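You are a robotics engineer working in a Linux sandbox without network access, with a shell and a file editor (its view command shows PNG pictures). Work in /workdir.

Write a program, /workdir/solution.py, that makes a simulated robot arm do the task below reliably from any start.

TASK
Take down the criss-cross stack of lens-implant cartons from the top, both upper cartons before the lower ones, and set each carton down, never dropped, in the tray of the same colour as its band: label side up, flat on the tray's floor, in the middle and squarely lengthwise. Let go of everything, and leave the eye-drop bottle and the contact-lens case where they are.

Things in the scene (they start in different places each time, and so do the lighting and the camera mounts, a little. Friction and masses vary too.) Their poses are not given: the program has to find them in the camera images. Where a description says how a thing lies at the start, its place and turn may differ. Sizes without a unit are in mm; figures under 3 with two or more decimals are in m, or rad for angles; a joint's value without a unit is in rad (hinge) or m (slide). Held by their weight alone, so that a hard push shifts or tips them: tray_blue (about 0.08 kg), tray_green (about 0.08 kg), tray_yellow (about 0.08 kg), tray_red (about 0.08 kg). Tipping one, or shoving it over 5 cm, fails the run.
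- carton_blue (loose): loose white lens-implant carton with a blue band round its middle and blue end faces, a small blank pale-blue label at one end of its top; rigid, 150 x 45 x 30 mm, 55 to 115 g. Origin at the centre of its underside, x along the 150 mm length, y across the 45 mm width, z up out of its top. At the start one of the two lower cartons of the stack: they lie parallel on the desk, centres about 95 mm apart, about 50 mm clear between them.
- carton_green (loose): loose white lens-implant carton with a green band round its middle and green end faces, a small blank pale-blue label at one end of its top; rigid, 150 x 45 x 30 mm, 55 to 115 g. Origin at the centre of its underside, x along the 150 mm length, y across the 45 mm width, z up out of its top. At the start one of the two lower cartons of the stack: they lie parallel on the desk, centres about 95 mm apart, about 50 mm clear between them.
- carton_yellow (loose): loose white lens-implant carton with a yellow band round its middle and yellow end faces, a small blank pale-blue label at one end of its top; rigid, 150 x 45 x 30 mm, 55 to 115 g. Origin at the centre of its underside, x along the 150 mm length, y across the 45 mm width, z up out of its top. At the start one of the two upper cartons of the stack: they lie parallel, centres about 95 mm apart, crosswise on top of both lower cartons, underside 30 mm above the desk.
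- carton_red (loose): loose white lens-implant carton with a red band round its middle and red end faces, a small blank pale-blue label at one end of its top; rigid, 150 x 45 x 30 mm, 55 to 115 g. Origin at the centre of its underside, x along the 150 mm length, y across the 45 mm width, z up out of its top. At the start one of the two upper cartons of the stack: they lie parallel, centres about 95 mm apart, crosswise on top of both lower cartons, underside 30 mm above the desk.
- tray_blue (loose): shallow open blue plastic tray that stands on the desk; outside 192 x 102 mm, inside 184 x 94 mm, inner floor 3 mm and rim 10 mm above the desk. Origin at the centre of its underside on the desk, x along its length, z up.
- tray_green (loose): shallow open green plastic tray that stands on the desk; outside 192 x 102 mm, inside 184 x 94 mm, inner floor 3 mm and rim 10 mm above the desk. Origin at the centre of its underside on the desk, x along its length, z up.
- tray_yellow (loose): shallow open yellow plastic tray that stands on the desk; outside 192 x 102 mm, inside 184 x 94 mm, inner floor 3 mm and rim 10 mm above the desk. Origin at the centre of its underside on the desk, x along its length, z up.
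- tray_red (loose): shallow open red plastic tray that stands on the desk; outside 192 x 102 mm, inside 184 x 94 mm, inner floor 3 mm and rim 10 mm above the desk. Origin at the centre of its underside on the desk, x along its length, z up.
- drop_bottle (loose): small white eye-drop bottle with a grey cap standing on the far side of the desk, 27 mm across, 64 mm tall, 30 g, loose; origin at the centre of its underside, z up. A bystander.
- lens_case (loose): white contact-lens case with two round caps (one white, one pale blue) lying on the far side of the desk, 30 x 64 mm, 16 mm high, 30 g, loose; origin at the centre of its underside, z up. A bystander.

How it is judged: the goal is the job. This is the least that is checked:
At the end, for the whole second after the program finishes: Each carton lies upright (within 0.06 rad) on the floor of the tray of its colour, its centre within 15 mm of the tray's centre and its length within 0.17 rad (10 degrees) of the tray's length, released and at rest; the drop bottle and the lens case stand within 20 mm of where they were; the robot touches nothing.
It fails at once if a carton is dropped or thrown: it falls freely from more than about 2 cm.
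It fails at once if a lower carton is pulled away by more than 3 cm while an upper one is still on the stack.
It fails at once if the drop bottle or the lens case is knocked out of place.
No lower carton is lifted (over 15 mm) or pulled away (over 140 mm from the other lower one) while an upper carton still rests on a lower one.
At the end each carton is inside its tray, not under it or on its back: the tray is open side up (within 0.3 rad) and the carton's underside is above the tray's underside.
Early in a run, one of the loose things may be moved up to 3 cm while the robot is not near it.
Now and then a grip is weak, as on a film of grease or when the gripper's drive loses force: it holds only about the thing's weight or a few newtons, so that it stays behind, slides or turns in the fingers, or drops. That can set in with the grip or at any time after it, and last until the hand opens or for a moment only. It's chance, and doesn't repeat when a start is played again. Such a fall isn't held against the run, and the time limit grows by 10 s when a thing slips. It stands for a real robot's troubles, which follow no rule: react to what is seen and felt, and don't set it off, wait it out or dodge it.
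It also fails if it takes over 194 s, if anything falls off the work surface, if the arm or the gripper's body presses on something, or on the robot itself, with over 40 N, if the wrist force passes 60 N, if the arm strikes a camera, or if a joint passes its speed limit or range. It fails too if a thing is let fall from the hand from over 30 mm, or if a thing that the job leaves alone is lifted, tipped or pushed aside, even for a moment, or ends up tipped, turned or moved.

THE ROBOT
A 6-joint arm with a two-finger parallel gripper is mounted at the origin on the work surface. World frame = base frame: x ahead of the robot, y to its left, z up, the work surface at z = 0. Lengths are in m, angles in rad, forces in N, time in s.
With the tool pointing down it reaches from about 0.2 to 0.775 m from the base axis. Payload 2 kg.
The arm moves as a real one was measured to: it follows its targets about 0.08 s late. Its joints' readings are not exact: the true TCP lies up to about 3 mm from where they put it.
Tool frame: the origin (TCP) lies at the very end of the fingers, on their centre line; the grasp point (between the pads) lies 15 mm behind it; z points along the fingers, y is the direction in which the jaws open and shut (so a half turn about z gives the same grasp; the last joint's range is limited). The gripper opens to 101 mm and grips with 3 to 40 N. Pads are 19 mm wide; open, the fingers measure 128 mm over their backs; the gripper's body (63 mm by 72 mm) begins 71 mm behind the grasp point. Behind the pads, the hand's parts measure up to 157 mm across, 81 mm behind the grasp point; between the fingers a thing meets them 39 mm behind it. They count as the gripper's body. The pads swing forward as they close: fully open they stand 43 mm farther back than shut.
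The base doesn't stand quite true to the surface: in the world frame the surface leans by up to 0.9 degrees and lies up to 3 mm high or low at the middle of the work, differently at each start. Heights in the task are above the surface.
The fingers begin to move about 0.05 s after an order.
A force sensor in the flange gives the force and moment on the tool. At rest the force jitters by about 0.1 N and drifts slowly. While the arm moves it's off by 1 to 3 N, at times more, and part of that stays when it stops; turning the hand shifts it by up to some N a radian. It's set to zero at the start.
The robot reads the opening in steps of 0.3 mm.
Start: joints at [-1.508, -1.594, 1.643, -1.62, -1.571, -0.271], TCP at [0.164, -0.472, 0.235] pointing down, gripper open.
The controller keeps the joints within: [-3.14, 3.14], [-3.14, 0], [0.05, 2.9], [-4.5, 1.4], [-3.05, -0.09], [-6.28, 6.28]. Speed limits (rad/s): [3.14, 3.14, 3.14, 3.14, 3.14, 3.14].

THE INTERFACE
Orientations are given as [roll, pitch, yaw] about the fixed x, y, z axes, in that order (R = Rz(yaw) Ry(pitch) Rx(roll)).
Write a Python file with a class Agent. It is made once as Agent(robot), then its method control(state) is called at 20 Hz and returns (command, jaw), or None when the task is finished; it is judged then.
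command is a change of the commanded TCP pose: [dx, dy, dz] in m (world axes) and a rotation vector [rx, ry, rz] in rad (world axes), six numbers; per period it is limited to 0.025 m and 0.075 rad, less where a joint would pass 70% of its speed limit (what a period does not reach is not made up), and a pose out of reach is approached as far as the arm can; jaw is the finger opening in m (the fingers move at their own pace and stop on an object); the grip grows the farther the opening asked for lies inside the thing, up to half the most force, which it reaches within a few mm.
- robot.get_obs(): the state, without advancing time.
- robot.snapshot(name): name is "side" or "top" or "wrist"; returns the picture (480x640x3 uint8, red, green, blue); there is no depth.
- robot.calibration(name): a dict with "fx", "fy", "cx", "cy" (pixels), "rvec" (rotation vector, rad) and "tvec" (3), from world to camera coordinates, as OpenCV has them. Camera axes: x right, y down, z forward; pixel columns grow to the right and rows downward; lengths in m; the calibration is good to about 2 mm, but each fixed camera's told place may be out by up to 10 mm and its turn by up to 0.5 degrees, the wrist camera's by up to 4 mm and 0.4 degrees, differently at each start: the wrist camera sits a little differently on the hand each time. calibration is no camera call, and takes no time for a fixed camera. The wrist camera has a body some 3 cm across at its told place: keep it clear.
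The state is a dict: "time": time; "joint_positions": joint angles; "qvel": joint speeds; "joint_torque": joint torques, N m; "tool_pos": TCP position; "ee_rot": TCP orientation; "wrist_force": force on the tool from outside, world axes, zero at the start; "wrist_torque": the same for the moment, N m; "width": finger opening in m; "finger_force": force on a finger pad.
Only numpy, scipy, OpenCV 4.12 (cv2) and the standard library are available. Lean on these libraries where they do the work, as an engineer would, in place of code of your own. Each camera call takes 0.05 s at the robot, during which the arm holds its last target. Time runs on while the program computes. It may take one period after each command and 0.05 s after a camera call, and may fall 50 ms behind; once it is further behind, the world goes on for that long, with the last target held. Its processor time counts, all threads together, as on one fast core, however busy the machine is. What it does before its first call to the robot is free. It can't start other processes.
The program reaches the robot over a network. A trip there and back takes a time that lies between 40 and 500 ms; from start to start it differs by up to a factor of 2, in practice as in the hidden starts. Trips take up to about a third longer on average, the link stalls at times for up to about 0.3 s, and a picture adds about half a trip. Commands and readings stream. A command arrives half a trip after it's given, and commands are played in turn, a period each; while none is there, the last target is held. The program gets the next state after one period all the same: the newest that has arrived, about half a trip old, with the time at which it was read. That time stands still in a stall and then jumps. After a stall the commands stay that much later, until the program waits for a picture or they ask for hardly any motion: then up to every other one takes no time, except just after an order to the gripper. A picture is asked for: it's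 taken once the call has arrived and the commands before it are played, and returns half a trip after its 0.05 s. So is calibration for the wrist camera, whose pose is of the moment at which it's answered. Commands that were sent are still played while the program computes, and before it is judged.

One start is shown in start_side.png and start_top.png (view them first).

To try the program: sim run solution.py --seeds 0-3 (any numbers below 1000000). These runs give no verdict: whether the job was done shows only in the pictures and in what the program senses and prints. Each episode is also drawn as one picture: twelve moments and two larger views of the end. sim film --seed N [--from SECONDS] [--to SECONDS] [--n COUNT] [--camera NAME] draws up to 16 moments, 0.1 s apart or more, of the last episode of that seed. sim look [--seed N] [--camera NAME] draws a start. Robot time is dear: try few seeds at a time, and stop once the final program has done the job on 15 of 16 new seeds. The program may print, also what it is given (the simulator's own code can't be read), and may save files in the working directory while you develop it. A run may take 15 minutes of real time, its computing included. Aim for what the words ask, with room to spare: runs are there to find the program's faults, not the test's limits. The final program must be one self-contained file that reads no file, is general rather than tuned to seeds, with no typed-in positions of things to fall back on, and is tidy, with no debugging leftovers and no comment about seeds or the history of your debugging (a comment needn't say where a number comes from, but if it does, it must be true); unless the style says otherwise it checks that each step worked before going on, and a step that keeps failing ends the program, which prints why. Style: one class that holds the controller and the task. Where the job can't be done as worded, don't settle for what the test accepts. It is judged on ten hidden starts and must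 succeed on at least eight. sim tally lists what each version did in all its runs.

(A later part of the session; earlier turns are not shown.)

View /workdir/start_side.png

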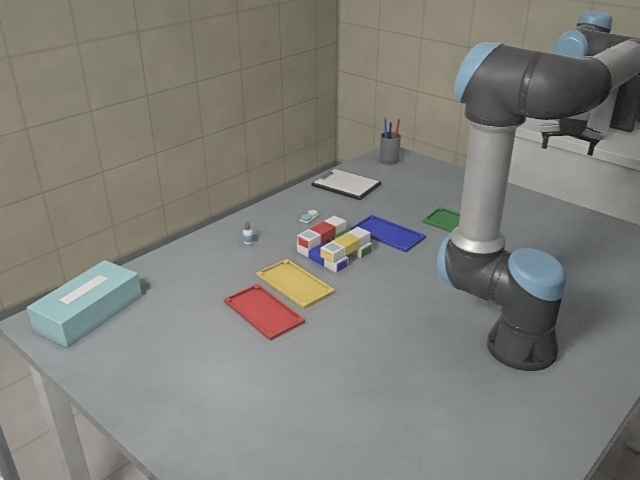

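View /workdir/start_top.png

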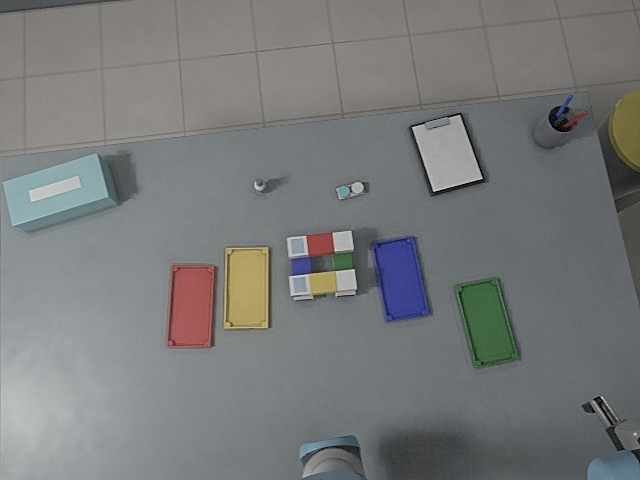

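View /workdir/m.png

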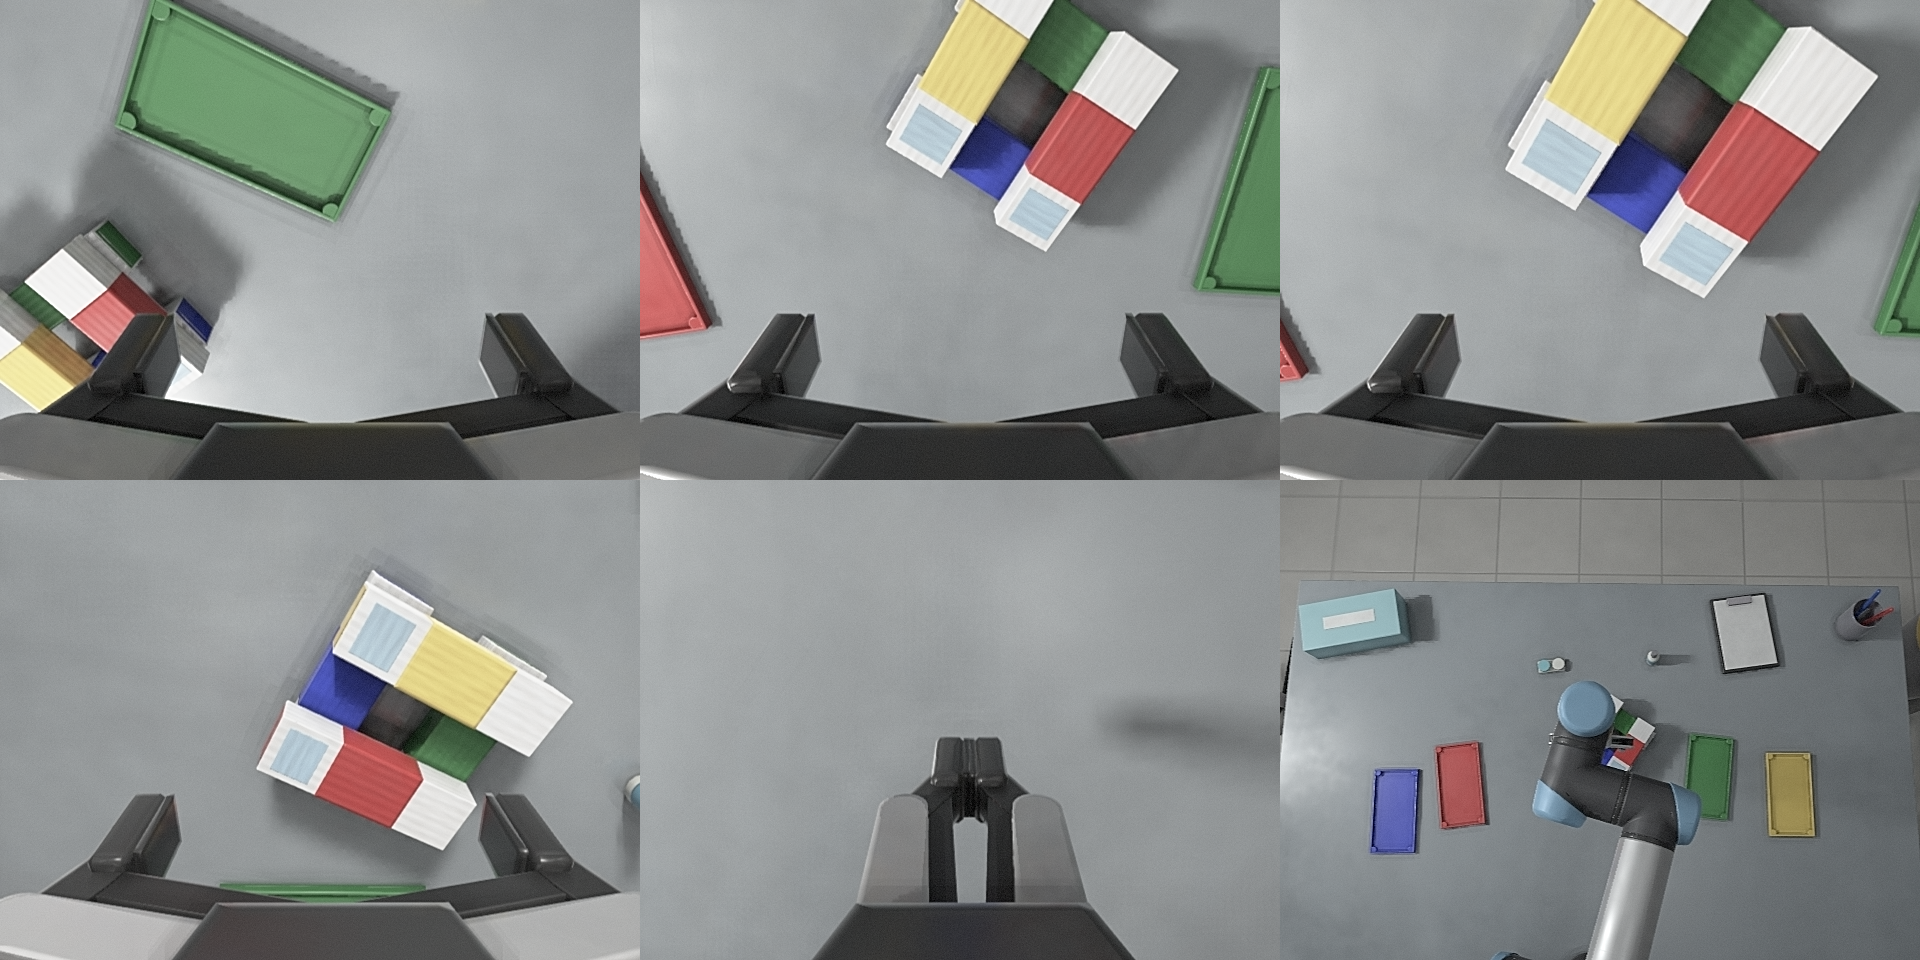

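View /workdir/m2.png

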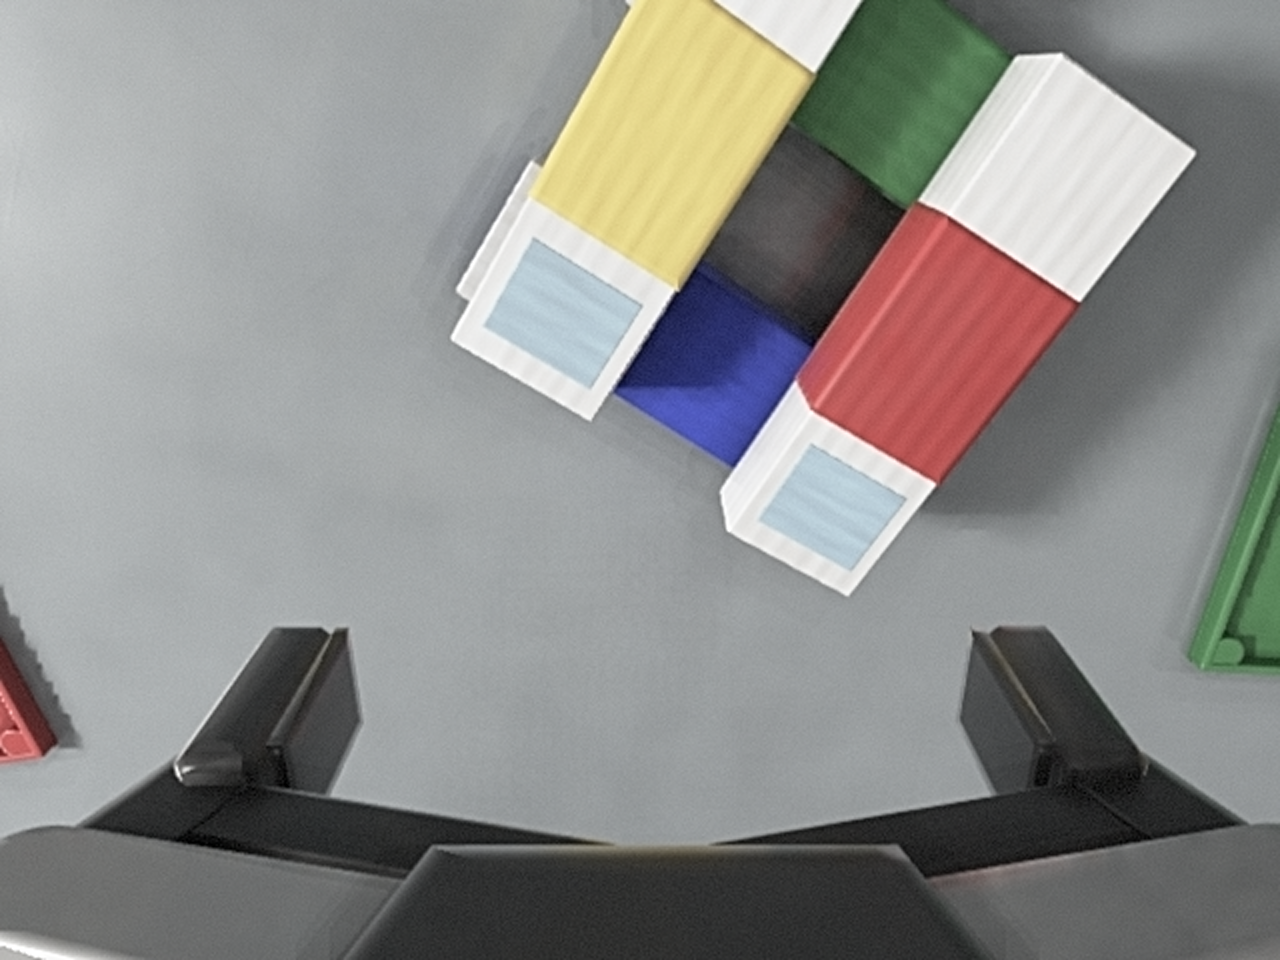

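```bash
cd /workdir; cat > solution.py <<'E'
"""Take down a criss-cross stack of cartons and set each one in the tray of its colour.

The top camera finds things roughly; the wrist camera then fits a box model to each of
them, on the desk and in the hand. Poses are 4x4 matrices, and a box's pose is that of
its centre. The task is a generator that yields one command per control period.
"""
from types import SimpleNamespace

import cv2
import numpy as np
from scipy.ndimage import map_coordinates
from scipy.optimize import least_squares
from scipy.spatial.transform import Rotation

PERIOD = 0.05
UPPER, LOWER = ("yellow", "red"), ("blue", "green")
CARTON = np.array([0.150, 0.045, 0.030])
TRAY = np.array([0.192, 0.102, 0.010])
TRAY_FLOOR = 0.003
HALF_BAND = 0.030
LABEL_X = 0.052

JAW_OPEN = 0.101
FINGER = np.array([0.019, 0.0135])      # pad width, finger thickness
SWING, LINK = 0.043, 0.055              # how far the pads swing back, and on what radius
PAD_OVERLAP = 0.019                     # how far the pads reach down a carton's sides
SQUEEZE = 0.008
VIEW_HEIGHT = 0.115                     # TCP above the top of the thing looked at
CARRY_HEIGHT = 0.080                    # carton's underside; clears the stack and the bottle
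ATTEMPTS = 5

POINT_DOWN = np.diag([1.0, -1.0, -1.0, 1.0])
WHITE, COLOUR = 0, 1


class Agent:
    def __init__(self, robot):
        cv2.setNumThreads(1)
        self.robot = robot
        self.rng = np.random.default_rng(0)
        self.state = robot.get_obs()
        self.target = self.tool_pose()
        self.home = self.target.copy()
        self.jaw = JAW_OPEN
        self.lens = {name: robot.calibration(name) for name in ("top", "wrist")}
        self.mount = np.linalg.inv(self.home) @ self.camera_pose(self.lens["wrist"])
        self.cartons, self.trays = {}, {}
        self.task = self.run()

    def control(self, state):
        self.state = state
        return next(self.task, None)

    # ------------------------------------------------------------------ task

    def run(self):
        self.calibrate_mount()
        try:
            yield from self.survey()
            for _ in range(3):
                for colour in self.work_order():
                    yield from self.deliver(colour)
                yield from self.survey()
                if not self.work_order():
                    self.say("done: every carton lies in its tray")
                    return
            raise RuntimeError(f"not in their trays at the last check: {self.work_order()}")
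        except RuntimeError as why:
            self.say(f"stopped: {why}")

    def say(self, text):
        print(f"[{self.state['time']:6.1f} s] {text}")

    def work_order(self):
        """Cartons not yet in their trays: the upper ones first, and in each layer the one
        nearer to its tray's side first, so that it isn't carried over its neighbour."""
        def rank(colour):
            layer = UPPER if colour in UPPER else LOWER
            middle = np.mean([self.cartons[c].pose[:2, 3] for c in layer], axis=0)
            way = self.trays[colour].pose[:2, 3] - middle
            return layer is LOWER, -(self.cartons[colour].pose[:2, 3] - middle) @ way
        return sorted((c for c in UPPER + LOWER if not self.in_tray(c, 0.012, 0.14)), key=rank)

    def in_tray(self, colour, distance, angle):
        relative = np.linalg.inv(self.trays[colour].pose) @ self.cartons[colour].pose
        return np.hypot(*relative[:2, 3]) < distance and abs(relative[1, 0]) < angle

    def survey(self):
        """Move the arm out of the way and find all trays and cartons from above."""
        yield from self.rise()
        yield from self.move(self.home)
        view = yield from self.picture("top")
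        for colour in UPPER + LOWER:
            self.trays[colour] = self.find(view, self.box(colour, TRAY))
            self.cartons[colour] = self.find(view, self.box(colour, CARTON))

    def deliver(self, colour):
        """Bring one carton into its tray, starting afresh after any step that fails."""
        for _ in range(ATTEMPTS):
            trouble = yield from self.attempt(colour)
            if not trouble:
                self.say(f"{colour}: in its tray")
                return
            self.say(f"{colour}: {trouble}")
        raise RuntimeError(f"the {colour} carton is not in its tray after {ATTEMPTS} attempts")

    def attempt(self, colour):
        """One pick and place. Returns what went wrong, or None."""
        tray, carton = self.trays[colour], self.cartons[colour]
        for thing in (tray, carton):
            if not (yield from self.inspect(thing)):
                yield from self.survey()
                return "the wrist camera did not find it or its tray"
        if not carton.label_up:
            raise RuntimeError(f"the {colour} carton does not lie label side up")
        trouble = yield from self.pick(carton)
        if not trouble:
            trouble = yield from self.place(carton, tray)
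        yield from self.release()
        if not (yield from self.inspect(carton)):
            yield from self.survey()
            return trouble or "not seen after letting go"
        self.track(self.view, tray, [0.004, 0.004, 0.001, 0.002, 0.002, 0.03])
        relative = np.linalg.inv(tray.pose) @ carton.pose
        lift = relative[2, 3] - (CARTON[2] - TRAY[2]) / 2 - TRAY_FLOOR
        self.say(f"{colour}: {1e3 * relative[0, 3]:.1f} mm along, {1e3 * relative[1, 3]:.1f} mm across, "
                 f"{1e3 * lift:.1f} mm up, {np.degrees(relative[1, 0]):.1f} deg from the tray's middle")
        if self.in_tray(colour, 0.007, 0.07) and lift < 0.008 and carton.label_up:
            return None
        return trouble or "not squarely in its tray"

    def inspect(self, thing):
        """Measure a thing with the wrist camera from straight above it."""
        self.jaw = JAW_OPEN
        spread = np.array([0.025, 0.025, 0.008, 0.0, 0.0, 0.15])
        if thing.is_carton:
            spread[2:5] = 0.018, 0.06, 0.06
        for _ in range(3):
            goal = self.upright(thing.pose) @ self.offset([0.015, 0, thing.size[2] / 2 + VIEW_HEIGHT, 0, 0, 0])
            yield from self.rise()
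            yield from self.move(goal @ POINT_DOWN)
            self.view = yield from self.picture("wrist")
            before = thing.pose = self.upright(thing.pose)
            if not self.track(self.view, thing, spread):
                continue
            shift = np.linalg.inv(before) @ thing.pose
            if np.abs(shift[:2, 3]).max() < 0.018 and abs(shift[1, 0]) < 0.12:
                thing.label_up = thing.is_carton and self.shows_label(self.view, thing)
                return True
        return False

    def pick(self, carton):
        """Grip the carton across its middle, lift it a little and check that it came along."""
        for other in self.cartons.values():
            if other is not carton and np.linalg.norm(other.pose[:2, 3] - carton.pose[:2, 3]) < 0.16:
                self.track(self.view, other, [0.015, 0.015, 0.006, 0.0, 0.0, 0.1])
        grasp, self.jaw = self.plan_grasp(carton)
        yield from self.move(grasp @ self.offset([0, 0, -0.030, 0, 0, 0]))
        yield from self.settle()
        if not (yield from self.move(grasp, speed=0.04, stop=self.pressing(12.0))):
            yield from self.move(self.tool_pose() @ self.offset([0, 0, -0.010, 0, 0, 0]))
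            return "the fingers met something on the way down"
        self.jaw = carton.size[1] - SQUEEZE
        yield from self.settle()
        if not self.holding(carton):
            return f"no grip: the jaws closed to {1e3 * self.state['width']:.1f} mm"
        rest = carton.pose
        carton.grip = expected = np.linalg.inv(grasp) @ rest
        yield from self.move(self.raised(grasp, 0.012), speed=0.04)
        seen = yield from self.check_grip(carton)
        slip = np.linalg.inv(expected) @ carton.grip
        if seen and abs(slip[2, 3]) < 0.005 and abs(slip[2, 0]) < 0.08:
            return None
        if self.holding(carton):
            yield from self.touch_down(carton, max(self.underside(carton.pose) - self.underside(rest), 0.0))
        return "it slipped as it was lifted"

    def plan_grasp(self, carton):
        """The tool pose and opening that leave the fingers most room beside the carton."""
        pose = carton.pose if carton.pose[2, 2] < np.cos(0.07) else self.upright(carton.pose)
        tip = carton.size[2] / 2 - PAD_OVERLAP
        unit = np.array([(x, y, z) for x in (-0.5, 0, 0.5) for y in (0, 1) for z in (0, 0.015, 0.03)])
        best = (-np.inf,)
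        for along in (0, 0.01, -0.01, 0.02, -0.02, 0.035, -0.035, 0.05, -0.05):
            for play in (0.011, 0.008, 0.006, 0.004, 0.003):
                finger = unit * [*FINGER, 1] + [along, carton.size[1] / 2 + play, tip]
                points = self.apply(pose, np.vstack([finger, finger * [1, -1, 1]]))
                room = play
                for other in self.cartons.values():
                    if other is not carton:
                        outside = np.abs(self.apply(np.linalg.inv(other.pose), points)) - other.size / 2
                        room = min(room, outside.max(axis=1).min())
                best = max(best, (min(room, 0.005) + 0.01 * room - 0.05 * abs(along), room, along, play))
        _, room, along, play = best
        if room < 0.002:
            raise RuntimeError(f"no room for the fingers beside the {carton.colour} carton")
        depth = tip - self.pad_setback(carton.size[1])
        return pose @ self.offset([along, 0, depth, 0, 0, 0]) @ POINT_DOWN, carton.size[1] + 2 * play

    def place(self, carton, tray):
        """Carry the carton over its tray and lower it, measuring both on the way down."""
        def lost():
            return not self.holding(carton)

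        def over_tray(gap):
            height = TRAY_FLOOR + (CARTON[2] - TRAY[2]) / 2 + gap
            return self.upright(tray.pose) @ self.offset([0, 0, height, 0, 0, 0]) @ np.linalg.inv(carton.grip)

        climb = max(over_tray(CARRY_HEIGHT)[2, 3] - self.target[2, 3], 0.015)
        kept = yield from self.move(self.raised(self.target, climb), stop=lost)
        for gap in (CARRY_HEIGHT, 0.020):
            for _ in range(3):
                kept = kept and (yield from self.move(over_tray(gap), stop=lost))
                seen = kept and (yield from self.check_grip(carton))
                if lost():
                    carton.pose = self.upright(self.tool_pose() @ carton.grip)
                    carton.pose[2, 3] = tray.pose[2, 3] + CARTON[2] / 2
                    return "it slipped out of the hand"
                reach = 0.018 if gap == CARRY_HEIGHT else 0.003
                seen = self.track(self.view, tray, [reach, reach, 0.0003, 0.001, 0.001, 5 * reach]) and seen
                kept = True
                if seen and np.linalg.norm(over_tray(gap)[:2, 3] - self.target[:2, 3]) < 0.008:
                    break
        yield from self.move(over_tray(0.012), stop=lost)
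        yield from self.touch_down(carton, 0.012)
        carton.pose = self.tool_pose() @ carton.grip
        return None

    def check_grip(self, carton):
        """Measure how the carton sits in the hand; it can slide and pitch between the pads."""
        self.view = yield from self.picture("wrist")
        carton.pose = self.tool_pose() @ carton.grip
        if not (self.holding(carton) and self.track(self.view, carton, [0.005, 0.002, 0.006, 0.004, 0.15, 0.02])):
            return False
        grip = np.linalg.inv(self.tool_pose()) @ carton.pose
        pitch = np.arcsin(grip[2, 0])
        carton.grip = POINT_DOWN @ self.offset([0, 0, 0, 0, pitch, 0])
        carton.grip[:3, 3] = grip[:3, 3]
        return True

    def touch_down(self, carton, gap):
        """Lower the held carton by about `gap`, creeping the last part until it is supported."""
        floor = self.target[2, 3] - gap
        pressed = self.pressing(8.0)
        yield from self.move(self.raised(self.target, -max(gap - 0.003, 0)), speed=0.02, stop=pressed)
        yield from self.settle()
        touched = self.pressing(2.5)
        deadline = self.state["time"] + 6.0
        while self.holding(carton) and self.state["time"] < deadline:
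            height = self.state["tool_pos"][2]
            if touched() or pressed():
                yield from self.step(self.raised(self.target, height - self.target[2, 3]))
                return
            if height < floor - 0.004:
                return
            # The readings are late, so the target is never let far ahead of them.
            lead = self.target[2, 3] - (height - 0.0007)
            yield from self.step(self.raised(self.target, -np.clip(lead, 0, 0.0002)))

    def release(self):
        self.jaw = max(self.jaw, CARTON[1] + 0.012)
        yield from self.settle()
        yield from self.move(self.raised(self.target, 0.035))

    def holding(self, carton):
        return abs(self.state["width"] - carton.size[1]) < SQUEEZE / 2

    def pressing(self, limit):
        """A test of whether the upward force on the tool has grown by `limit` from now."""
        start = self.state["wrist_force"][2]
        return lambda: self.state["wrist_force"][2] - start > limit

    # ---------------------------------------------------------------- motion

    def step(self, pose):
        turn = Rotation.from_matrix(pose[:3, :3] @ self.target[:3, :3].T).as_rotvec()
        command = np.concatenate([pose[:3, 3] - self.target[:3, 3], turn])
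        self.target = pose
        yield command, self.jaw

    def move(self, goal, speed=0.25, stop=None):
        """Move the tool smoothly along a line. Returns False if `stop()` cut it short."""
        start = self.target
        shift = goal[:3, 3] - start[:3, 3]
        turn = Rotation.from_matrix(goal[:3, :3] @ start[:3, :3].T).as_rotvec()
        distance, angle = np.linalg.norm(shift), np.linalg.norm(turn)
        duration = max(distance / speed, angle / 0.85, np.sqrt(distance / 0.25), np.sqrt(angle))
        for phase in np.linspace(0, np.pi, int(duration / PERIOD) + 2)[1:]:
            if stop and stop():
                return False
            share = (1 - np.cos(phase)) / 2
            pose = np.eye(4)
            pose[:3, :3] = Rotation.from_rotvec(share * turn).as_matrix() @ start[:3, :3]
            pose[:3, 3] = start[:3, 3] + share * shift
            yield from self.step(pose)
        return True

    def rise(self):
        """Go straight up until the fingers are above everything on the desk."""
        if self.target[2, 3] < CARRY_HEIGHT + 0.02:
            yield from self.move(self.raised(self.target, CARRY_HEIGHT + 0.021 - self.target[2, 3]))

    def settle(self):
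        """Wait until the readings show the arm on its target and the fingers at rest."""
        start, history = self.state["time"], []
        while self.state["time"] < start + 3.0:
            yield from self.step(self.target)
            now, width = self.state["time"], self.state["width"]
            history.append((now, width))
            earlier = [w for t, w in history if t <= now - 0.14]
            jaw_done = abs(width - self.jaw) < 0.001 or (width > self.jaw and self.state["finger_force"] > 1.0)
            arm_done = np.linalg.norm(self.state["tool_pos"] - self.target[:3, 3]) < 0.0004
            if earlier and abs(earlier[-1] - width) < 0.0005 and jaw_done and arm_done:
                return
        if not arm_done:
            self.target = self.tool_pose()

    def tool_pose(self):
        pose = np.eye(4)
        pose[:3, :3] = Rotation.from_euler("xyz", self.state["ee_rot"]).as_matrix()
        pose[:3, 3] = self.state["tool_pos"]
        return pose

    @staticmethod
    def pad_setback(width):
        """How far behind the TCP the fingertips stand at this opening."""
        half = JAW_OPEN / 2
        shut = np.arctan2(SWING, half) - np.arcsin(np.hypot(SWING, half) / (2 * LINK))
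        return LINK * (np.cos(shut) - np.cos(np.arcsin(np.sin(shut) + width / (2 * LINK))))

    # ---------------------------------------------------------------- vision

    def calibrate_mount(self):
        """Correct the wrist camera's told place, across and along the fingers, from where it
        sees the inner edges of the open fingertips."""
        lens, width = self.lens["wrist"], self.state["width"]
        value = self.robot.snapshot("wrist").max(axis=2).astype(np.float32)
        value = cv2.GaussianBlur(value, (0, 0), 1.0)
        tips = np.array([[0, side * width / 2, -SWING] for side in (-1, 1)])
        (left, row), (right, _) = self.project(self.camera(lens, self.mount), tips).round().astype(int)
        rows = np.arange(row - 6, row + 7)
        slope = np.gradient(value[rows], axis=1)
        edges = []
        for column, sign in ((left, 1), (right, -1)):
            edge, _ = self.peak(sign * slope[:, column - 25:column + 26])
            edges.append(column - 25 + edge)
        depth = lens["fx"] * width / (edges[1] - edges[0])
        rays = np.column_stack([((edges[0] + edges[1]) / 2 - lens["cx"]) / lens["fx"],
                                (rows - lens["cy"]) / lens["fy"], np.ones(len(rows))])
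        error = np.median(self.apply(self.mount, rays * depth[:, None]), axis=0)[1:] - [0, -SWING]
        if np.abs(error).max() < 0.007:
            self.mount[1:3, 3] -= error

    def picture(self, name):
        """Take a picture at rest; returns the camera with the picture's feature maps."""
        for _ in range(4):
            yield from self.step(self.target)
        image = self.robot.snapshot(name)
        self.state = self.robot.get_obs()
        pose = self.tool_pose() @ self.mount if name == "wrist" else self.camera_pose(self.lens[name])
        return self.analyse(image, self.camera(self.lens[name], pose))

    @staticmethod
    def analyse(image, view):
        """Add maps of how white each pixel is and how much it has of each band colour."""
        view.image = cv2.GaussianBlur(image.astype(np.float32), (0, 0), 0.8)
        r, g, b = cv2.split(view.image)
        value, least = np.maximum(np.maximum(r, g), b), np.minimum(np.minimum(r, g), b)
        chroma = {"red": r - g - np.abs(g - b), "yellow": np.minimum(r, g) - b,
                  "green": g - np.maximum(r, b), "blue": b - g - np.abs(g - r)}
        white = least / np.median(least[::8, ::8]) - 0.5
        view.maps = {colour: np.stack([white, 2.5 * np.maximum(c, 0) / (value + 25)]) for colour, c in chroma.items()}
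        return view

    @staticmethod
    def box(colour, size):
        """A box model: points on the edges of its top, each with the direction in which a
        feature (whiteness or its colour) falls off, and whether the side below it shares it."""
        is_carton = size is not TRAY
        x, y, z = size / 2
        points = []
        for s in (-1, 1):
            for u in np.linspace(-x + 0.005, x - 0.005, 20):
                plain = is_carton and abs(u) > HALF_BAND
                points.append((u, s * y, z, 0, s, 0, WHITE if plain else COLOUR, True))
            for v in np.linspace(-y + 0.005, y - 0.005, 8 if is_carton else 12):
                points.append((s * x, v, z, s, 0, 0, WHITE if is_carton else COLOUR, not is_carton))
                if is_carton:
                    points.append((s * HALF_BAND, v, z, s, 0, 0, COLOUR, False))
                    points.append((s * HALF_BAND, v, z, -s, 0, 0, WHITE, False))
        table = np.array(points)
        return SimpleNamespace(colour=colour, size=size, is_carton=is_carton, pose=None,
                               points=table[:, :3], outward=table[:, 3:6],
                               feature=table[:, 6].astype(int), sided=table[:, 7] > 0)

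    def outline(self, view, thing, poses):
        """The model's edge points as seen: where a side shows, the outline is its lower edge."""
        eye = np.einsum("...ji,...j->...i", poses[..., :3, :3], view.pose[:3, 3] - poses[..., :3, 3])
        shows = thing.sided & (eye @ thing.outward.T > np.sum(thing.points * thing.outward, axis=1))
        return thing.points - shows[..., None] * [0, 0, thing.size[2]]

    def contrast(self, view, thing, poses, step):
        """For each pose, how well the picture differs between inside and outside of the edges."""
        maps = view.maps[thing.colour]
        points = self.outline(view, thing, poses)
        values, visible = [], True
        for side in (-step, step):
            u, v = np.moveaxis(self.project(view, self.apply(poses, points + side * thing.outward)), -1, 0)
            column, row = np.clip(u + 0.5, 0, 639).astype(int), np.clip(v + 0.5, 0, 479).astype(int)
            visible = visible & (np.abs(column - u) < 1) & (np.abs(row - v) < 1)
            values.append(np.clip(maps[thing.feature, row, column], 0, 1))
        return np.mean((values[0] - values[1]) * visible, axis=-1)

    def search(self, view, thing, poses, spread):
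        """Annealed random search around `poses`; returns the best pose and its contrast."""
        for count, shrink, step in ((1500, 1.0, 0.011), (500, 0.3, 0.008), (300, 0.15, 0.005), (300, 0.06, 0.003)):
            moves = self.offset(self.rng.normal(size=(count, 6)) * shrink * np.asarray(spread))
            poses = np.concatenate([poses[:30], poses[self.rng.integers(len(poses), size=count)] @ moves])
            score = self.contrast(view, thing, poses, step)
            poses = poses[np.argsort(-score)[:20]]
        return poses[0], score.max()

    def find(self, view, thing):
        """Look for a thing anywhere within the arm's reach."""
        rows, columns = np.nonzero(view.maps[thing.colour][COLOUR] > 0.5)
        rays = np.column_stack([columns, rows, np.ones(len(rows))]) @ np.linalg.inv(view.K).T @ view.pose[:3, :3].T
        top = thing.size[2] + (CARTON[2] / 2 if thing.is_carton else 0)
        places = view.pose[:3, 3] + rays * ((top - view.pose[2, 3]) / rays[:, 2:])
        places = places[np.hypot(places[:, 0], places[:, 1]) < 0.85]
        if len(places) < 20:
            raise RuntimeError(f"nothing {thing.colour} is in sight")
        _, first = np.unique((places[:, :2] / 0.012).round(), axis=0, return_index=True)
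        poses = self.offset([[x, y, top - thing.size[2] / 2, 0, 0, yaw]
                             for x, y, _ in places[first] for yaw in np.linspace(0, np.pi, 15, endpoint=False)])
        poses = poses[np.argsort(-self.contrast(view, thing, poses, 0.011))[:10]]
        thing.pose, _ = self.search(view, thing, poses, [0.01, 0.01, 0, 0, 0, 0.12])
        return thing

    def track(self, view, thing, spread):
        """Update a thing's pose, known to about `spread` in its own axes, from a wrist picture.
        Returns whether enough of its edges were found; if not, the pose is left as it was."""
        prior, maps = thing.pose, view.maps[thing.colour]
        pose, _ = self.search(view, thing, prior[None], spread)
        change = np.linalg.inv(prior) @ pose
        delta = np.concatenate([change[:3, 3], Rotation.from_matrix(change[:3, :3]).as_rotvec()])
        weight = 1 / np.maximum(spread, [0, 0, 0, 0.003, 0.003, 0])
        for radius in (9, 6, 4, 3):
            points = self.outline(view, thing, pose)
            pixels = self.project(view, self.apply(pose, points))
            along = self.project(view, self.apply(pose, points + 0.001 * np.cross(thing.outward, [0, 0, 1]))) - pixels
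            normal = along[:, ::-1] * [1, -1] / np.linalg.norm(along, axis=1, keepdims=True)
            steps = np.arange(-radius, radius + 1)
            u, v = np.moveaxis(pixels[:, None] + steps[:, None] * normal[:, None], -1, 0)
            profile = map_coordinates(maps, [np.broadcast_to(thing.feature[:, None], u.shape), v, u], order=1, cval=np.nan)
            place, strength = self.peak(np.nan_to_num(-np.gradient(profile, axis=1)))
            found = (strength > 0.035) & np.isfinite(profile).all(axis=1)
            if found.sum() < 20:
                return False
            edges = pixels + (place - radius)[:, None] * normal

            def residuals(d):
                miss = self.project(view, self.apply(prior @ self.offset(d), points)) - edges
                return np.concatenate([np.sum(miss * normal, axis=1)[found], d * weight])

            fit = least_squares(residuals, delta, loss="cauchy", f_scale=radius / 4, x_scale=[1, 1, 1, 20, 20, 20], max_nfev=8)
            delta = fit.x
            pose = prior @ self.offset(delta)
        thing.quality = np.sum(np.abs(fit.fun[:-6]) < 1.2) / len(points)
        if thing.quality < (0.5 if thing.is_carton else 0.3):
            return False
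        thing.pose = pose
        return True

    def shows_label(self, view, carton):
        """Whether one end of the carton's top is bluer than the other."""
        tint = []
        for end in (-LABEL_X, LABEL_X):
            u, v = self.project(view, self.apply(carton.pose, np.array([[end, 0, carton.size[2] / 2]])))[0]
            r, _, b = cv2.getRectSubPix(view.image, (15, 15), (u, v)).mean(axis=(0, 1))
            tint.append((b - r) / (b + r))
        return abs(tint[0] - tint[1]) > 0.03

    @staticmethod
    def peak(rows):
        """Sub-sample place and height of the highest value in each row."""
        index = 1 + np.argmax(rows[:, 1:-1], axis=1)
        a, b, c = (rows[np.arange(len(rows)), index + k] for k in (-1, 0, 1))
        return index + np.clip((c - a) / np.maximum(2 * (2 * b - a - c), 1e-9), -1, 1), b

    # -------------------------------------------------------------- geometry

    @staticmethod
    def offset(delta):
        """Pose(s) from [x, y, z, rotation vector]."""
        delta = np.asarray(delta, float)
        pose = np.zeros(delta.shape[:-1] + (4, 4))
        pose[..., :3, :3] = Rotation.from_rotvec(delta[..., 3:]).as_matrix()
        pose[..., :3, 3] = delta[..., :3]
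        pose[..., 3, 3] = 1
        return pose

    @staticmethod
    def apply(pose, points):
        return points @ np.swapaxes(pose[..., :3, :3], -1, -2) + pose[..., None, :3, 3]

    def raised(self, pose, height):
        return self.offset([0, 0, height, 0, 0, 0]) @ pose

    def upright(self, pose):
        """The level pose at the same place, its length pointing away from the robot."""
        yaw = (np.arctan2(pose[1, 0], pose[0, 0]) + np.pi / 2) % np.pi - np.pi / 2
        return self.offset([*pose[:3, 3], 0, 0, yaw])

    @staticmethod
    def underside(pose):
        """Height of a carton's lowest corner."""
        return pose[2, 3] - np.abs(pose[2, :3]) @ CARTON / 2

    def camera_pose(self, calibration):
        return np.linalg.inv(self.offset([*np.ravel(calibration["tvec"]), *np.ravel(calibration["rvec"])]))

    @staticmethod
    def camera(lens, pose):
        K = np.array([[lens["fx"], 0, lens["cx"]], [0, lens["fy"], lens["cy"]], [0, 0, 1]])
        return SimpleNamespace(K=K, pose=pose, P=K @ np.linalg.inv(pose)[:3])

    @staticmethod
    def project(view, points):
        pixels = points @ view.P[:, :3].T + view.P[:, 3]
        return pixels[..., :2] / pixels[..., 2:]
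E
cat > off.py <<'E'
import pickle,time,numpy as np,cv2,solution as S
from scipy.spatial.transform import Rotation as Rot
np.set_printoptions(precision=1,suppress=True,linewidth=200)
L=lambda t:pickle.load(open(f'd/p_{t}.pk','rb'))
class R:
    def get_obs(s): return L('w0')[2]
    def calibration(s,n): return L('w0' if n=='wrist' else n)[1]
    def snapshot(s,n): return L('w0')[0]
a=S.Agent(R()); m=a.mount.copy(); a.calibrate_mount(); print('mount',(a.mount-m)[:3,3]*1e3)
def desc(t): return t.colour,t.is_carton,t.pose[:3,3]*1e3,np.degrees(Rot.from_matrix(t.pose[:3,:3]).as_euler('xyz')),round(getattr(t,'quality',0),2)
def draw(v,im,ts):
    im=cv2.resize(im[...,::-1],None,fx=1.5,fy=1.5)
    for t in ts:
        for p in a.project(v,a.apply(t.pose,a.outline(v,t,t.pose))): cv2.circle(im,tuple(((p+.5)*1.5-.5).round().astype(int)),1,(255,0,255),-1)
    return im
im,c,st=L('top'); t0=time.time(); v=a.analyse(im,a.camera(c,a.camera_pose(c)))
for k in S.UPPER+S.LOWER:
    a.trays[k]=a.find(v,a.box(k,S.TRAY)); a.cartons[k]=a.find(v,a.box(k,S.CARTON)); print(*desc(a.trays[k]));print(*desc(a.cartons[k]))
print(time.time()-t0)
O=[draw(v,im,[*a.trays.values(),*a.cartons.values()])]
for tag,ts in (('w1',[a.trays['green']]),('w3',[a.cartons['red'],a.cartons['yellow']]),('w4',[a.cartons['red'],a.cartons['yellow']])):
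    im,c,a.state=L(tag); v=a.analyse(im,a.camera(c,a.tool_pose()@a.mount))
    for t in ts:
        t0=time.time(); t.pose=a.upright(t.pose); ok=a.track(v,t,[.025,.025,.018,.06,.06,.15] if t.is_carton else [.025,.025,.008,0,0,.15]); print(tag,ok,*desc(t),time.time()-t0,t.is_carton and a.shows_label(v,t))
    O.append(draw(v,im,ts))
cv2.imwrite('m.png',np.vstack([np.hstack(O[:2]),np.hstack(O[2:])]))
E
OMP_NUM_THREADS=1 python3 off.py
```

View /workdir/m.png

```text
mount [ 0.  -0.1  3.7]
yellow False [ 430.2 -466.3    5. ] [0.  0.  0.3] 0
yellow True [584.2 -10.4  30. ] [  0.    0.  145.6] 0
red False [439.7 305.4   5. ] [0.  0.  8.1] 0
red True [523.2 -85.9  30. ] [  0.    0.  147.5] 0
blue False [397.4 452.3   5. ] [0.  0.  1.7] 0
blue True [511.1 -16.7  30. ] [ 0.   0.  52.6] 0
green False [ 467.1 -276.9    5. ] [ 0.   0.  -5.9] 0
green True [599.6 -72.6  30. ] [ 0.   0.  54.3] 0
0.5024292469024658
w1 True green False [ 466.7 -265.9   -9.3] [-0.  -0.  -6.1] 0.91 0.032352447509765625 False
w3 True red True [519.5 -79.1  39.1] [  0.1   1.2 -33.4] 0.69 0.04250979423522949 True
w3 True yellow True [580.7  -6.1  50.8] [  0.4  -7.4 -34.4] 0.68 0.040401458740234375 True
w4 True red True [518.9 -79.5  40.2] [ -1.   -0.8 -32.8] 0.84 0.039907217025756836 True
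w4 True yellow True [578.6  -6.5  40. ] [  0.1  -1.2 -34.3] 0.62 0.0434725284576416 True
```

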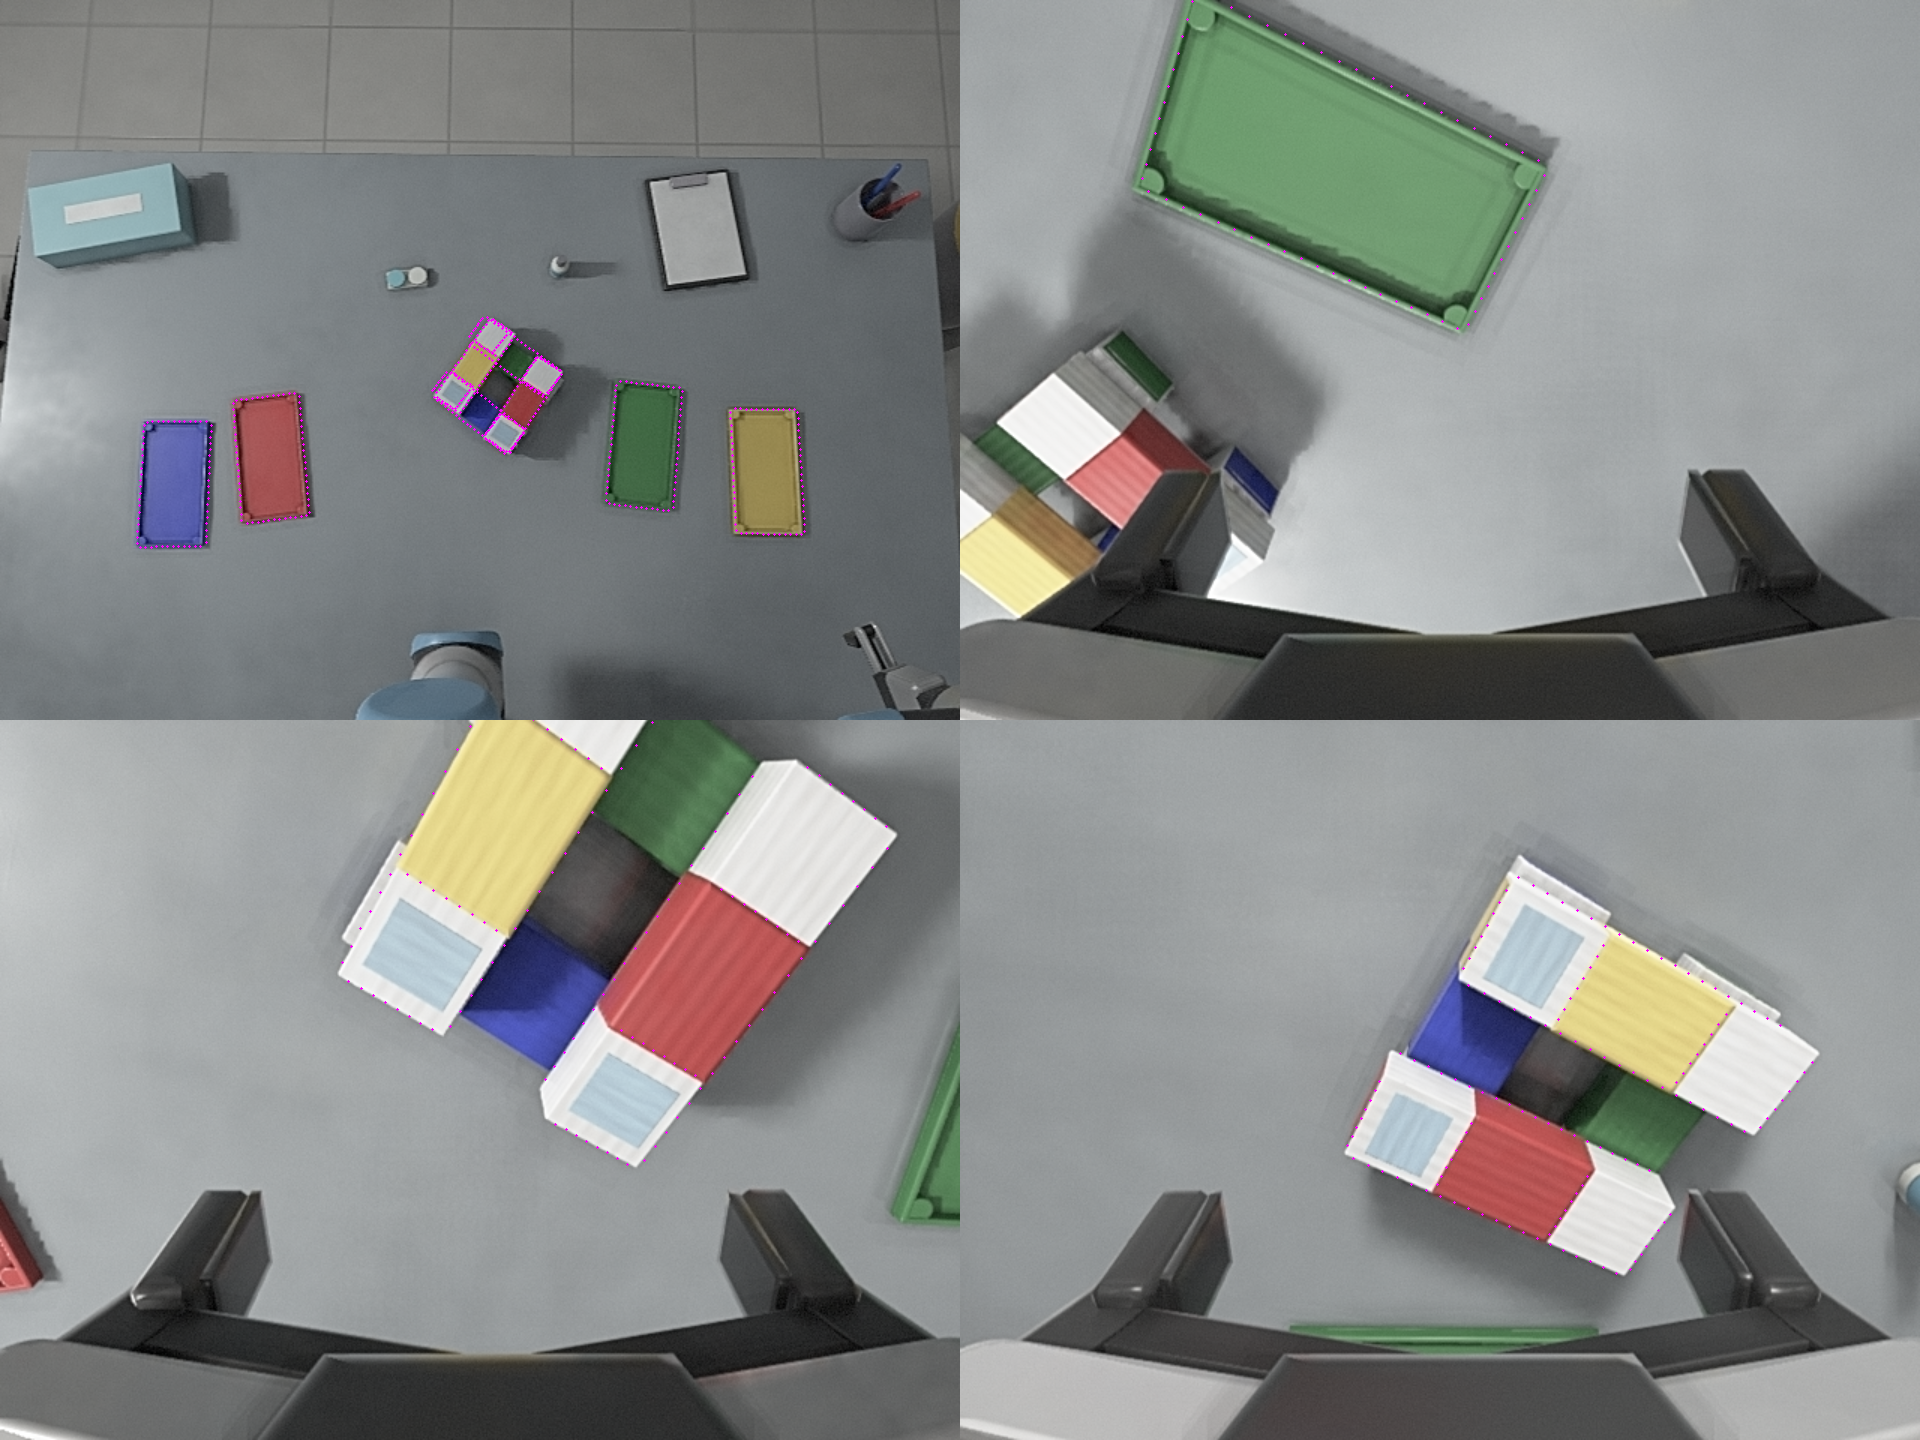

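```bash
cd /workdir; cat > off2.py <<'E'
exec(open('off.py').read().split("O=[draw")[0].replace('print(','(lambda *a:0)('))
from scipy.ndimage import map_coordinates
from scipy.optimize import least_squares
np.set_printoptions(precision=4)
def edges(v,t,radius=6):
    pose=t.pose; points=a.outline(v,t,pose); px=a.project(v,a.apply(pose,points))
    al=a.project(v,a.apply(pose,points+.001*np.cross(t.outward,[0,0,1])))-px; n=al[:,::-1]*[1,-1]/np.linalg.norm(al,axis=1,keepdims=True)
    s=np.arange(-radius,radius+1); u,w=np.moveaxis(px[:,None]+s[:,None]*n[:,None],-1,0)
    pr=map_coordinates(v.maps[t.colour],[np.broadcast_to(t.feature[:,None],u.shape),w,u],order=1,cval=np.nan)
    pl,st=a.peak(np.nan_to_num(-np.gradient(pr,axis=1))); f=(st>.035)&np.isfinite(pr).all(1)
    return points,px+(pl-radius)[:,None]*n,n,f,pl-radius
D=[]
for tag,ts in (('w1',[a.trays['green']]),('w4',[a.cartons['red'],a.cartons['yellow']]),('w3',[a.cartons['red'],a.cartons['yellow']]),('w2',[a.cartons['red'],a.cartons['yellow']])):
    im,c,a.state=L(tag); v=a.analyse(im,a.camera(c,a.tool_pose()@a.mount))
    for t in ts:
        t.pose=a.upright(t.pose); a.track(v,t,[.02,.02,.01,0,0,.1]); e=edges(v,t); D.append((v,t.pose.copy(),t,e)); print(tag,t.colour,t.pose[:3,3])
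        for key in sorted(set(map(tuple,np.c_[t.outward[:,:2],t.feature,np.abs(t.points[:,0]*t.outward[:,0])]))):
            k=(np.c_[t.outward[:,:2],t.feature,np.abs(t.points[:,0]*t.outward[:,0])]==key).all(1)&e[3]
            print('   ',np.array(key),e[4][k].round(1))
def res(x):
    r=[]
    for i,(v,p,t,(pts,e,n,f,_)) in enumerate(D):
        d=x[4+4*i:8+4*i]; q=pts.copy(); b=np.isclose(np.abs(q[:,0]),S.HALF_BAND)&(t.outward[:,0]!=0); q[b,0]*=1+x[1]
        px=a.project(v,a.apply(p@a.offset([*d[:3],0,0,d[3]]),q)); xn=(px-v.K[:2,2])/v.K[0,0]; px=v.K[:2,2]+v.K[0,0]*xn*(1+x[0]*(xn**2).sum(1,keepdims=True))
        r.append((((px-e)*n).sum(1)+np.where(t.feature==1,x[2],x[3]))[f])
    return np.concatenate(r)
s=least_squares(res,np.zeros(4+4*len(D)),loss='cauchy',f_scale=.5); print(s.x[:4],np.median(abs(s.fun)))
for i,d in enumerate(D): print(d[1][:3,3]+s.x[4+4*i:7+4*i])
E
python3 off2.py
```

```text
w1 green [ 0.4679 -0.2664 -0.0018]
    [-1.     0.     1.     0.096] [ 0.   0.1  0.2  0.2  0.2  0.2  0.1  0.3  0.1  0.2  0.2 -0.1]
    [ 0. -1.  1.  0.] [-0.1 -0.  -0.1 -0.  -0.   0.  -0.3 -0.1 -0.3 -0.3 -0.2 -0.1 -0.2 -0.2 -0.2 -0.1 -0.2 -0.2]
    [0. 1. 1. 0.] [-1.7 -2.8 -3.8 -3.7 -3.5 -3.4 -3.6 -3.6 -3.3 -3.5 -3.1 -3.5 -3.3 -3.6 -3.2 -3.4 -3.2 -3.1 -2.8 -1.5]
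    [1.    0.    1.    0.096] [-0.1  0.   0.  -6.   0.   0.1  0.2  0.1  0.3  0.4  0.3]
w4 red [ 0.5188 -0.0789  0.0414]
    [-1.    0.    0.    0.03] [-1.3 -1.3 -1.3 -1.3 -1.2 -1.2 -1.3 -1.3]
    [-1.     0.     0.     0.075] [-0.4 -0.5 -0.4 -0.3 -0.3 -0.1 -0.1 -0.1]
    [-1.    0.    1.    0.03] [0.4 0.4 0.5 0.5 0.4 0.4 0.3 0.5]
    [ 0. -1.  0.  0.] [-1.5 -1.3 -1.1 -1.1 -1.2 -1.1 -0.8 -0.7 -0.7 -0.7 -0.6 -0.5]
    [ 0. -1.  1.  0.] [0.4 0.5 0.5 0.5 0.5 0.5 0.5 0.7]
    [0. 1. 0. 0.] [-0.  -0.1 -0.1  0.  -0.3 -0.1  0.1 -0.2 -0.3 -0.2 -0.3 -0.2]
    [0. 1. 1. 0.] [-0.8  1.5  3.3  3.1  2.9  2.9  2.  -0.1]
    [1.   0.   0.   0.03] [-0.7 -0.8 -0.9 -0.8 -0.8 -0.7 -0.7 -0.9]
    [1.    0.    0.    0.075] [-0.2 -0.2 -0.2 -0.2 -0.2 -0.3 -0.3 -0.3]
    [1.   0.   1.   0.03] [0.8 0.8 0.8 0.8 0.8 0.8 0.9 0.9]
w4 yellow [ 0.5785 -0.0063  0.0403]
    [-1.    0.    0.    0.03] [-2.2 -2.2 -2.3 -2.3 -2.3 -2.4 -2.5 -2.6]
    [-1.     0.     0.     0.075] [ 3.8 -0.3 -0.1 -0.3 -0.4 -0.3 -0.2 -0.4]
    [-1.    0.    1.    0.03] [0.3 0.3 0.2 0.2 0.2 0.2 0.2 0.1]
    [ 0. -1.  0.  0.] [-0.  -0.1 -0.1 -0.1  0.1 -0.2 -0.2 -0.1 -0.1 -0.2 -0.2 -0.3]
    [ 0. -1.  1.  0.] [2.6 2.6 2.9 3.4 3.2 3.1 2.8 2.9]
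    [0. 1. 0. 0.] [ 0.   0.1 -0.   0.1  0.   0.1  0.7  0.  -0.   0.1  0.3]
    [0. 1. 1. 0.] [ 3.1 -2.2 -2.1 -2.  -1.8 -1.9 -1.9 -2.2]
    [1.   0.   0.   0.03] [-0.5 -0.4 -0.3 -0.3 -0.3 -0.4 -0.4 -0.2]
    [1.    0.    0.    0.075] [-0.2 -0.2 -0.2 -0.2 -0.1 -0.2 -0.1 -0.1]
    [1.   0.   1.   0.03] [1.8 1.8 1.9 1.9 1.9 2.  2.1 2.1]
w3 red [ 0.5194 -0.0788  0.0393]
    [-1.    0.    0.    0.03] [-1.9 -1.8 -1.8 -1.8 -1.8 -1.6 -1.6 -1.6]
    [-1.     0.     0.     0.075] [-0.7 -0.3 -0.6 -0.1 -0.3 -0.1 -0.2 -0. ]
    [-1.    0.    1.    0.03] [1.  1.  1.1 1.1 1.2 1.2 1.3 1.3]
    [ 0. -1.  0.  0.] [-0.9 -1.  -1.  -0.9 -0.8 -0.7 -0.5 -0.4 -0.4 -0.4 -0.4 -0.4]
    [ 0. -1.  1.  0.] [1.  1.1 1.1 1.1 1.1 1.2 1.3 1.3]
    [0. 1. 0. 0.] [-0.1 -0.1 -0.1 -0.1 -0.1 -0.  -0.1 -0.2 -0.1 -0.1 -0.2 -0.2]
    [0. 1. 1. 0.] [-0.7  1.4  3.6  3.6  3.4  3.3  3.3  3. ]
    [1.   0.   0.   0.03] [-1.3 -1.3 -1.4 -1.4 -1.5 -1.6 -1.6 -1.6]
    [1.    0.    0.    0.075] [-0.1 -0.1 -0.1 -0.2 -0.3 -0.2 -0.4 -0.3]
    [1.   0.   1.   0.03] [1.3 1.3 1.2 1.2 1.2 1.1 1.1 1.1]
w3 yellow [ 0.5785 -0.0063  0.0403]
    [-1.    0.    0.    0.03] [-2.1 -2.1 -2.2 -2.2 -2.1]
    [-1.     0.     0.     0.075] [-0.1 -0.1 -0.  -0.   0.   0.1  0.1  0. ]
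    [-1.    0.    1.    0.03] [1.8 1.8 1.9 1.9 1.9 1.9 2.  1.9]
    [ 0. -1.  0.  0.] [-3.2 -2.5 -2.3 -2.2 -2.3 -2.4 -2.1 -2.1 -2.1]
    [ 0. -1.  1.  0.] [-1.2  0.9  0.7  0.8  0.8  1.   1.2  1.2]
    [0. 1. 0. 0.] [2.5 2.6 2.2 2.2 2.3 2.3]
    [0. 1. 1. 0.] [3.  5.4 5.2 5.4 5.  5.3 5.1]
    [1.   0.   0.   0.03] [-2.  -2.  -2.  -2.  -2.  -2.1 -2.1 -2. ]
    [1.    0.    0.    0.075] []
    [1.   0.   1.   0.03] [1.7 1.6 1.8 1.7 1.7]
w2 red [ 0.5194 -0.0784  0.0398]
    [-1.    0.    0.    0.03] [-1.4 -1.3 -1.3 -1.3 -1.2 -1.2 -1.2 -1.2]
    [-1.     0.     0.     0.075] [-0.6 -0.4 -0.6 -0.3 -0.2 -0.3 -0.2 -0.2]
    [-1.    0.    1.    0.03] [0.4 0.5 0.6 0.5 0.6 0.7 0.7 0.8]
    [ 0. -1.  0.  0.] [-0.5 -0.7 -0.6 -0.6 -0.3 -0.3 -0.2 -0.2 -0.3 -0.3 -0.2 -0.3]
    [ 0. -1.  1.  0.] [1.2 1.2 1.2 1.2 1.2 1.2 1.2 1.2]
    [0. 1. 0. 0.] [-0.2 -0.1 -0.2 -0.2 -0.1 -0.1 -0.2 -0.1 -0.1 -0.2 -0.1 -0.2]
    [0. 1. 1. 0.] [-0.9  0.9  3.2  3.2  3.   2.9  3.1  2.8]
    [1.   0.   0.   0.03] [-0.8 -0.9 -1.  -1.  -0.9 -1.  -1.  -1.1]
    [1.    0.    0.    0.075] [-0.2 -0.1 -0.2 -0.2 -0.2 -0.3 -0.5 -0.5]
    [1.   0.   1.   0.03] [0.9 0.9 0.9 0.9 0.9 0.9 0.8 0.8]
w2 yellow [ 0.5795 -0.0049  0.0485]
    [-1.    0.    0.    0.03] [-0.2 -0.3 -0.3 -0.3 -0.3 -0.3]
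    [-1.     0.     0.     0.075] [-2.8 -2.8 -2.7 -2.8 -2.8 -2.5 -2.7 -2.7]
    [-1.    0.    1.    0.03] [0.1 0.1 0.1 0.1 0.1 0.1 0.1 0. ]
    [ 0. -1.  0.  0.] [-1.2 -0.6 -0.6 -0.5 -0.4 -0.4 -0.1  0.   0.1]
    [ 0. -1.  1.  0.] [0.4 2.5 2.4 2.2 2.6 2.9 3.2 2.9]
    [0. 1. 0. 0.] [-0.9 -1.   6.   6.   6.   6. ]
    [0. 1. 1. 0.] [-0.9  0.9  0.7  0.6  0.6  0.7  0.6]
    [1.   0.   0.   0.03] [-0.3 -0.2 -0.3 -0.3 -0.2 -0.3 -0.2 -0.1]
    [1.    0.    0.    0.075] []
    [1.   0.   1.   0.03] [-0.1 -0.2 -0.1 -0.1 -0.1 -0. ]
[-0.0098 -0.0001  0.7215 -0.8618] 0.1965669804444593
[ 0.4682 -0.266  -0.0027]
[ 0.5183 -0.0778  0.0432]
[ 0.5779 -0.006   0.0438]
[ 0.5197 -0.0777  0.0419]
[ 0.5788 -0.005   0.0453]
[ 0.5197 -0.0776  0.0425]
[ 0.5796 -0.0055  0.0452]
```

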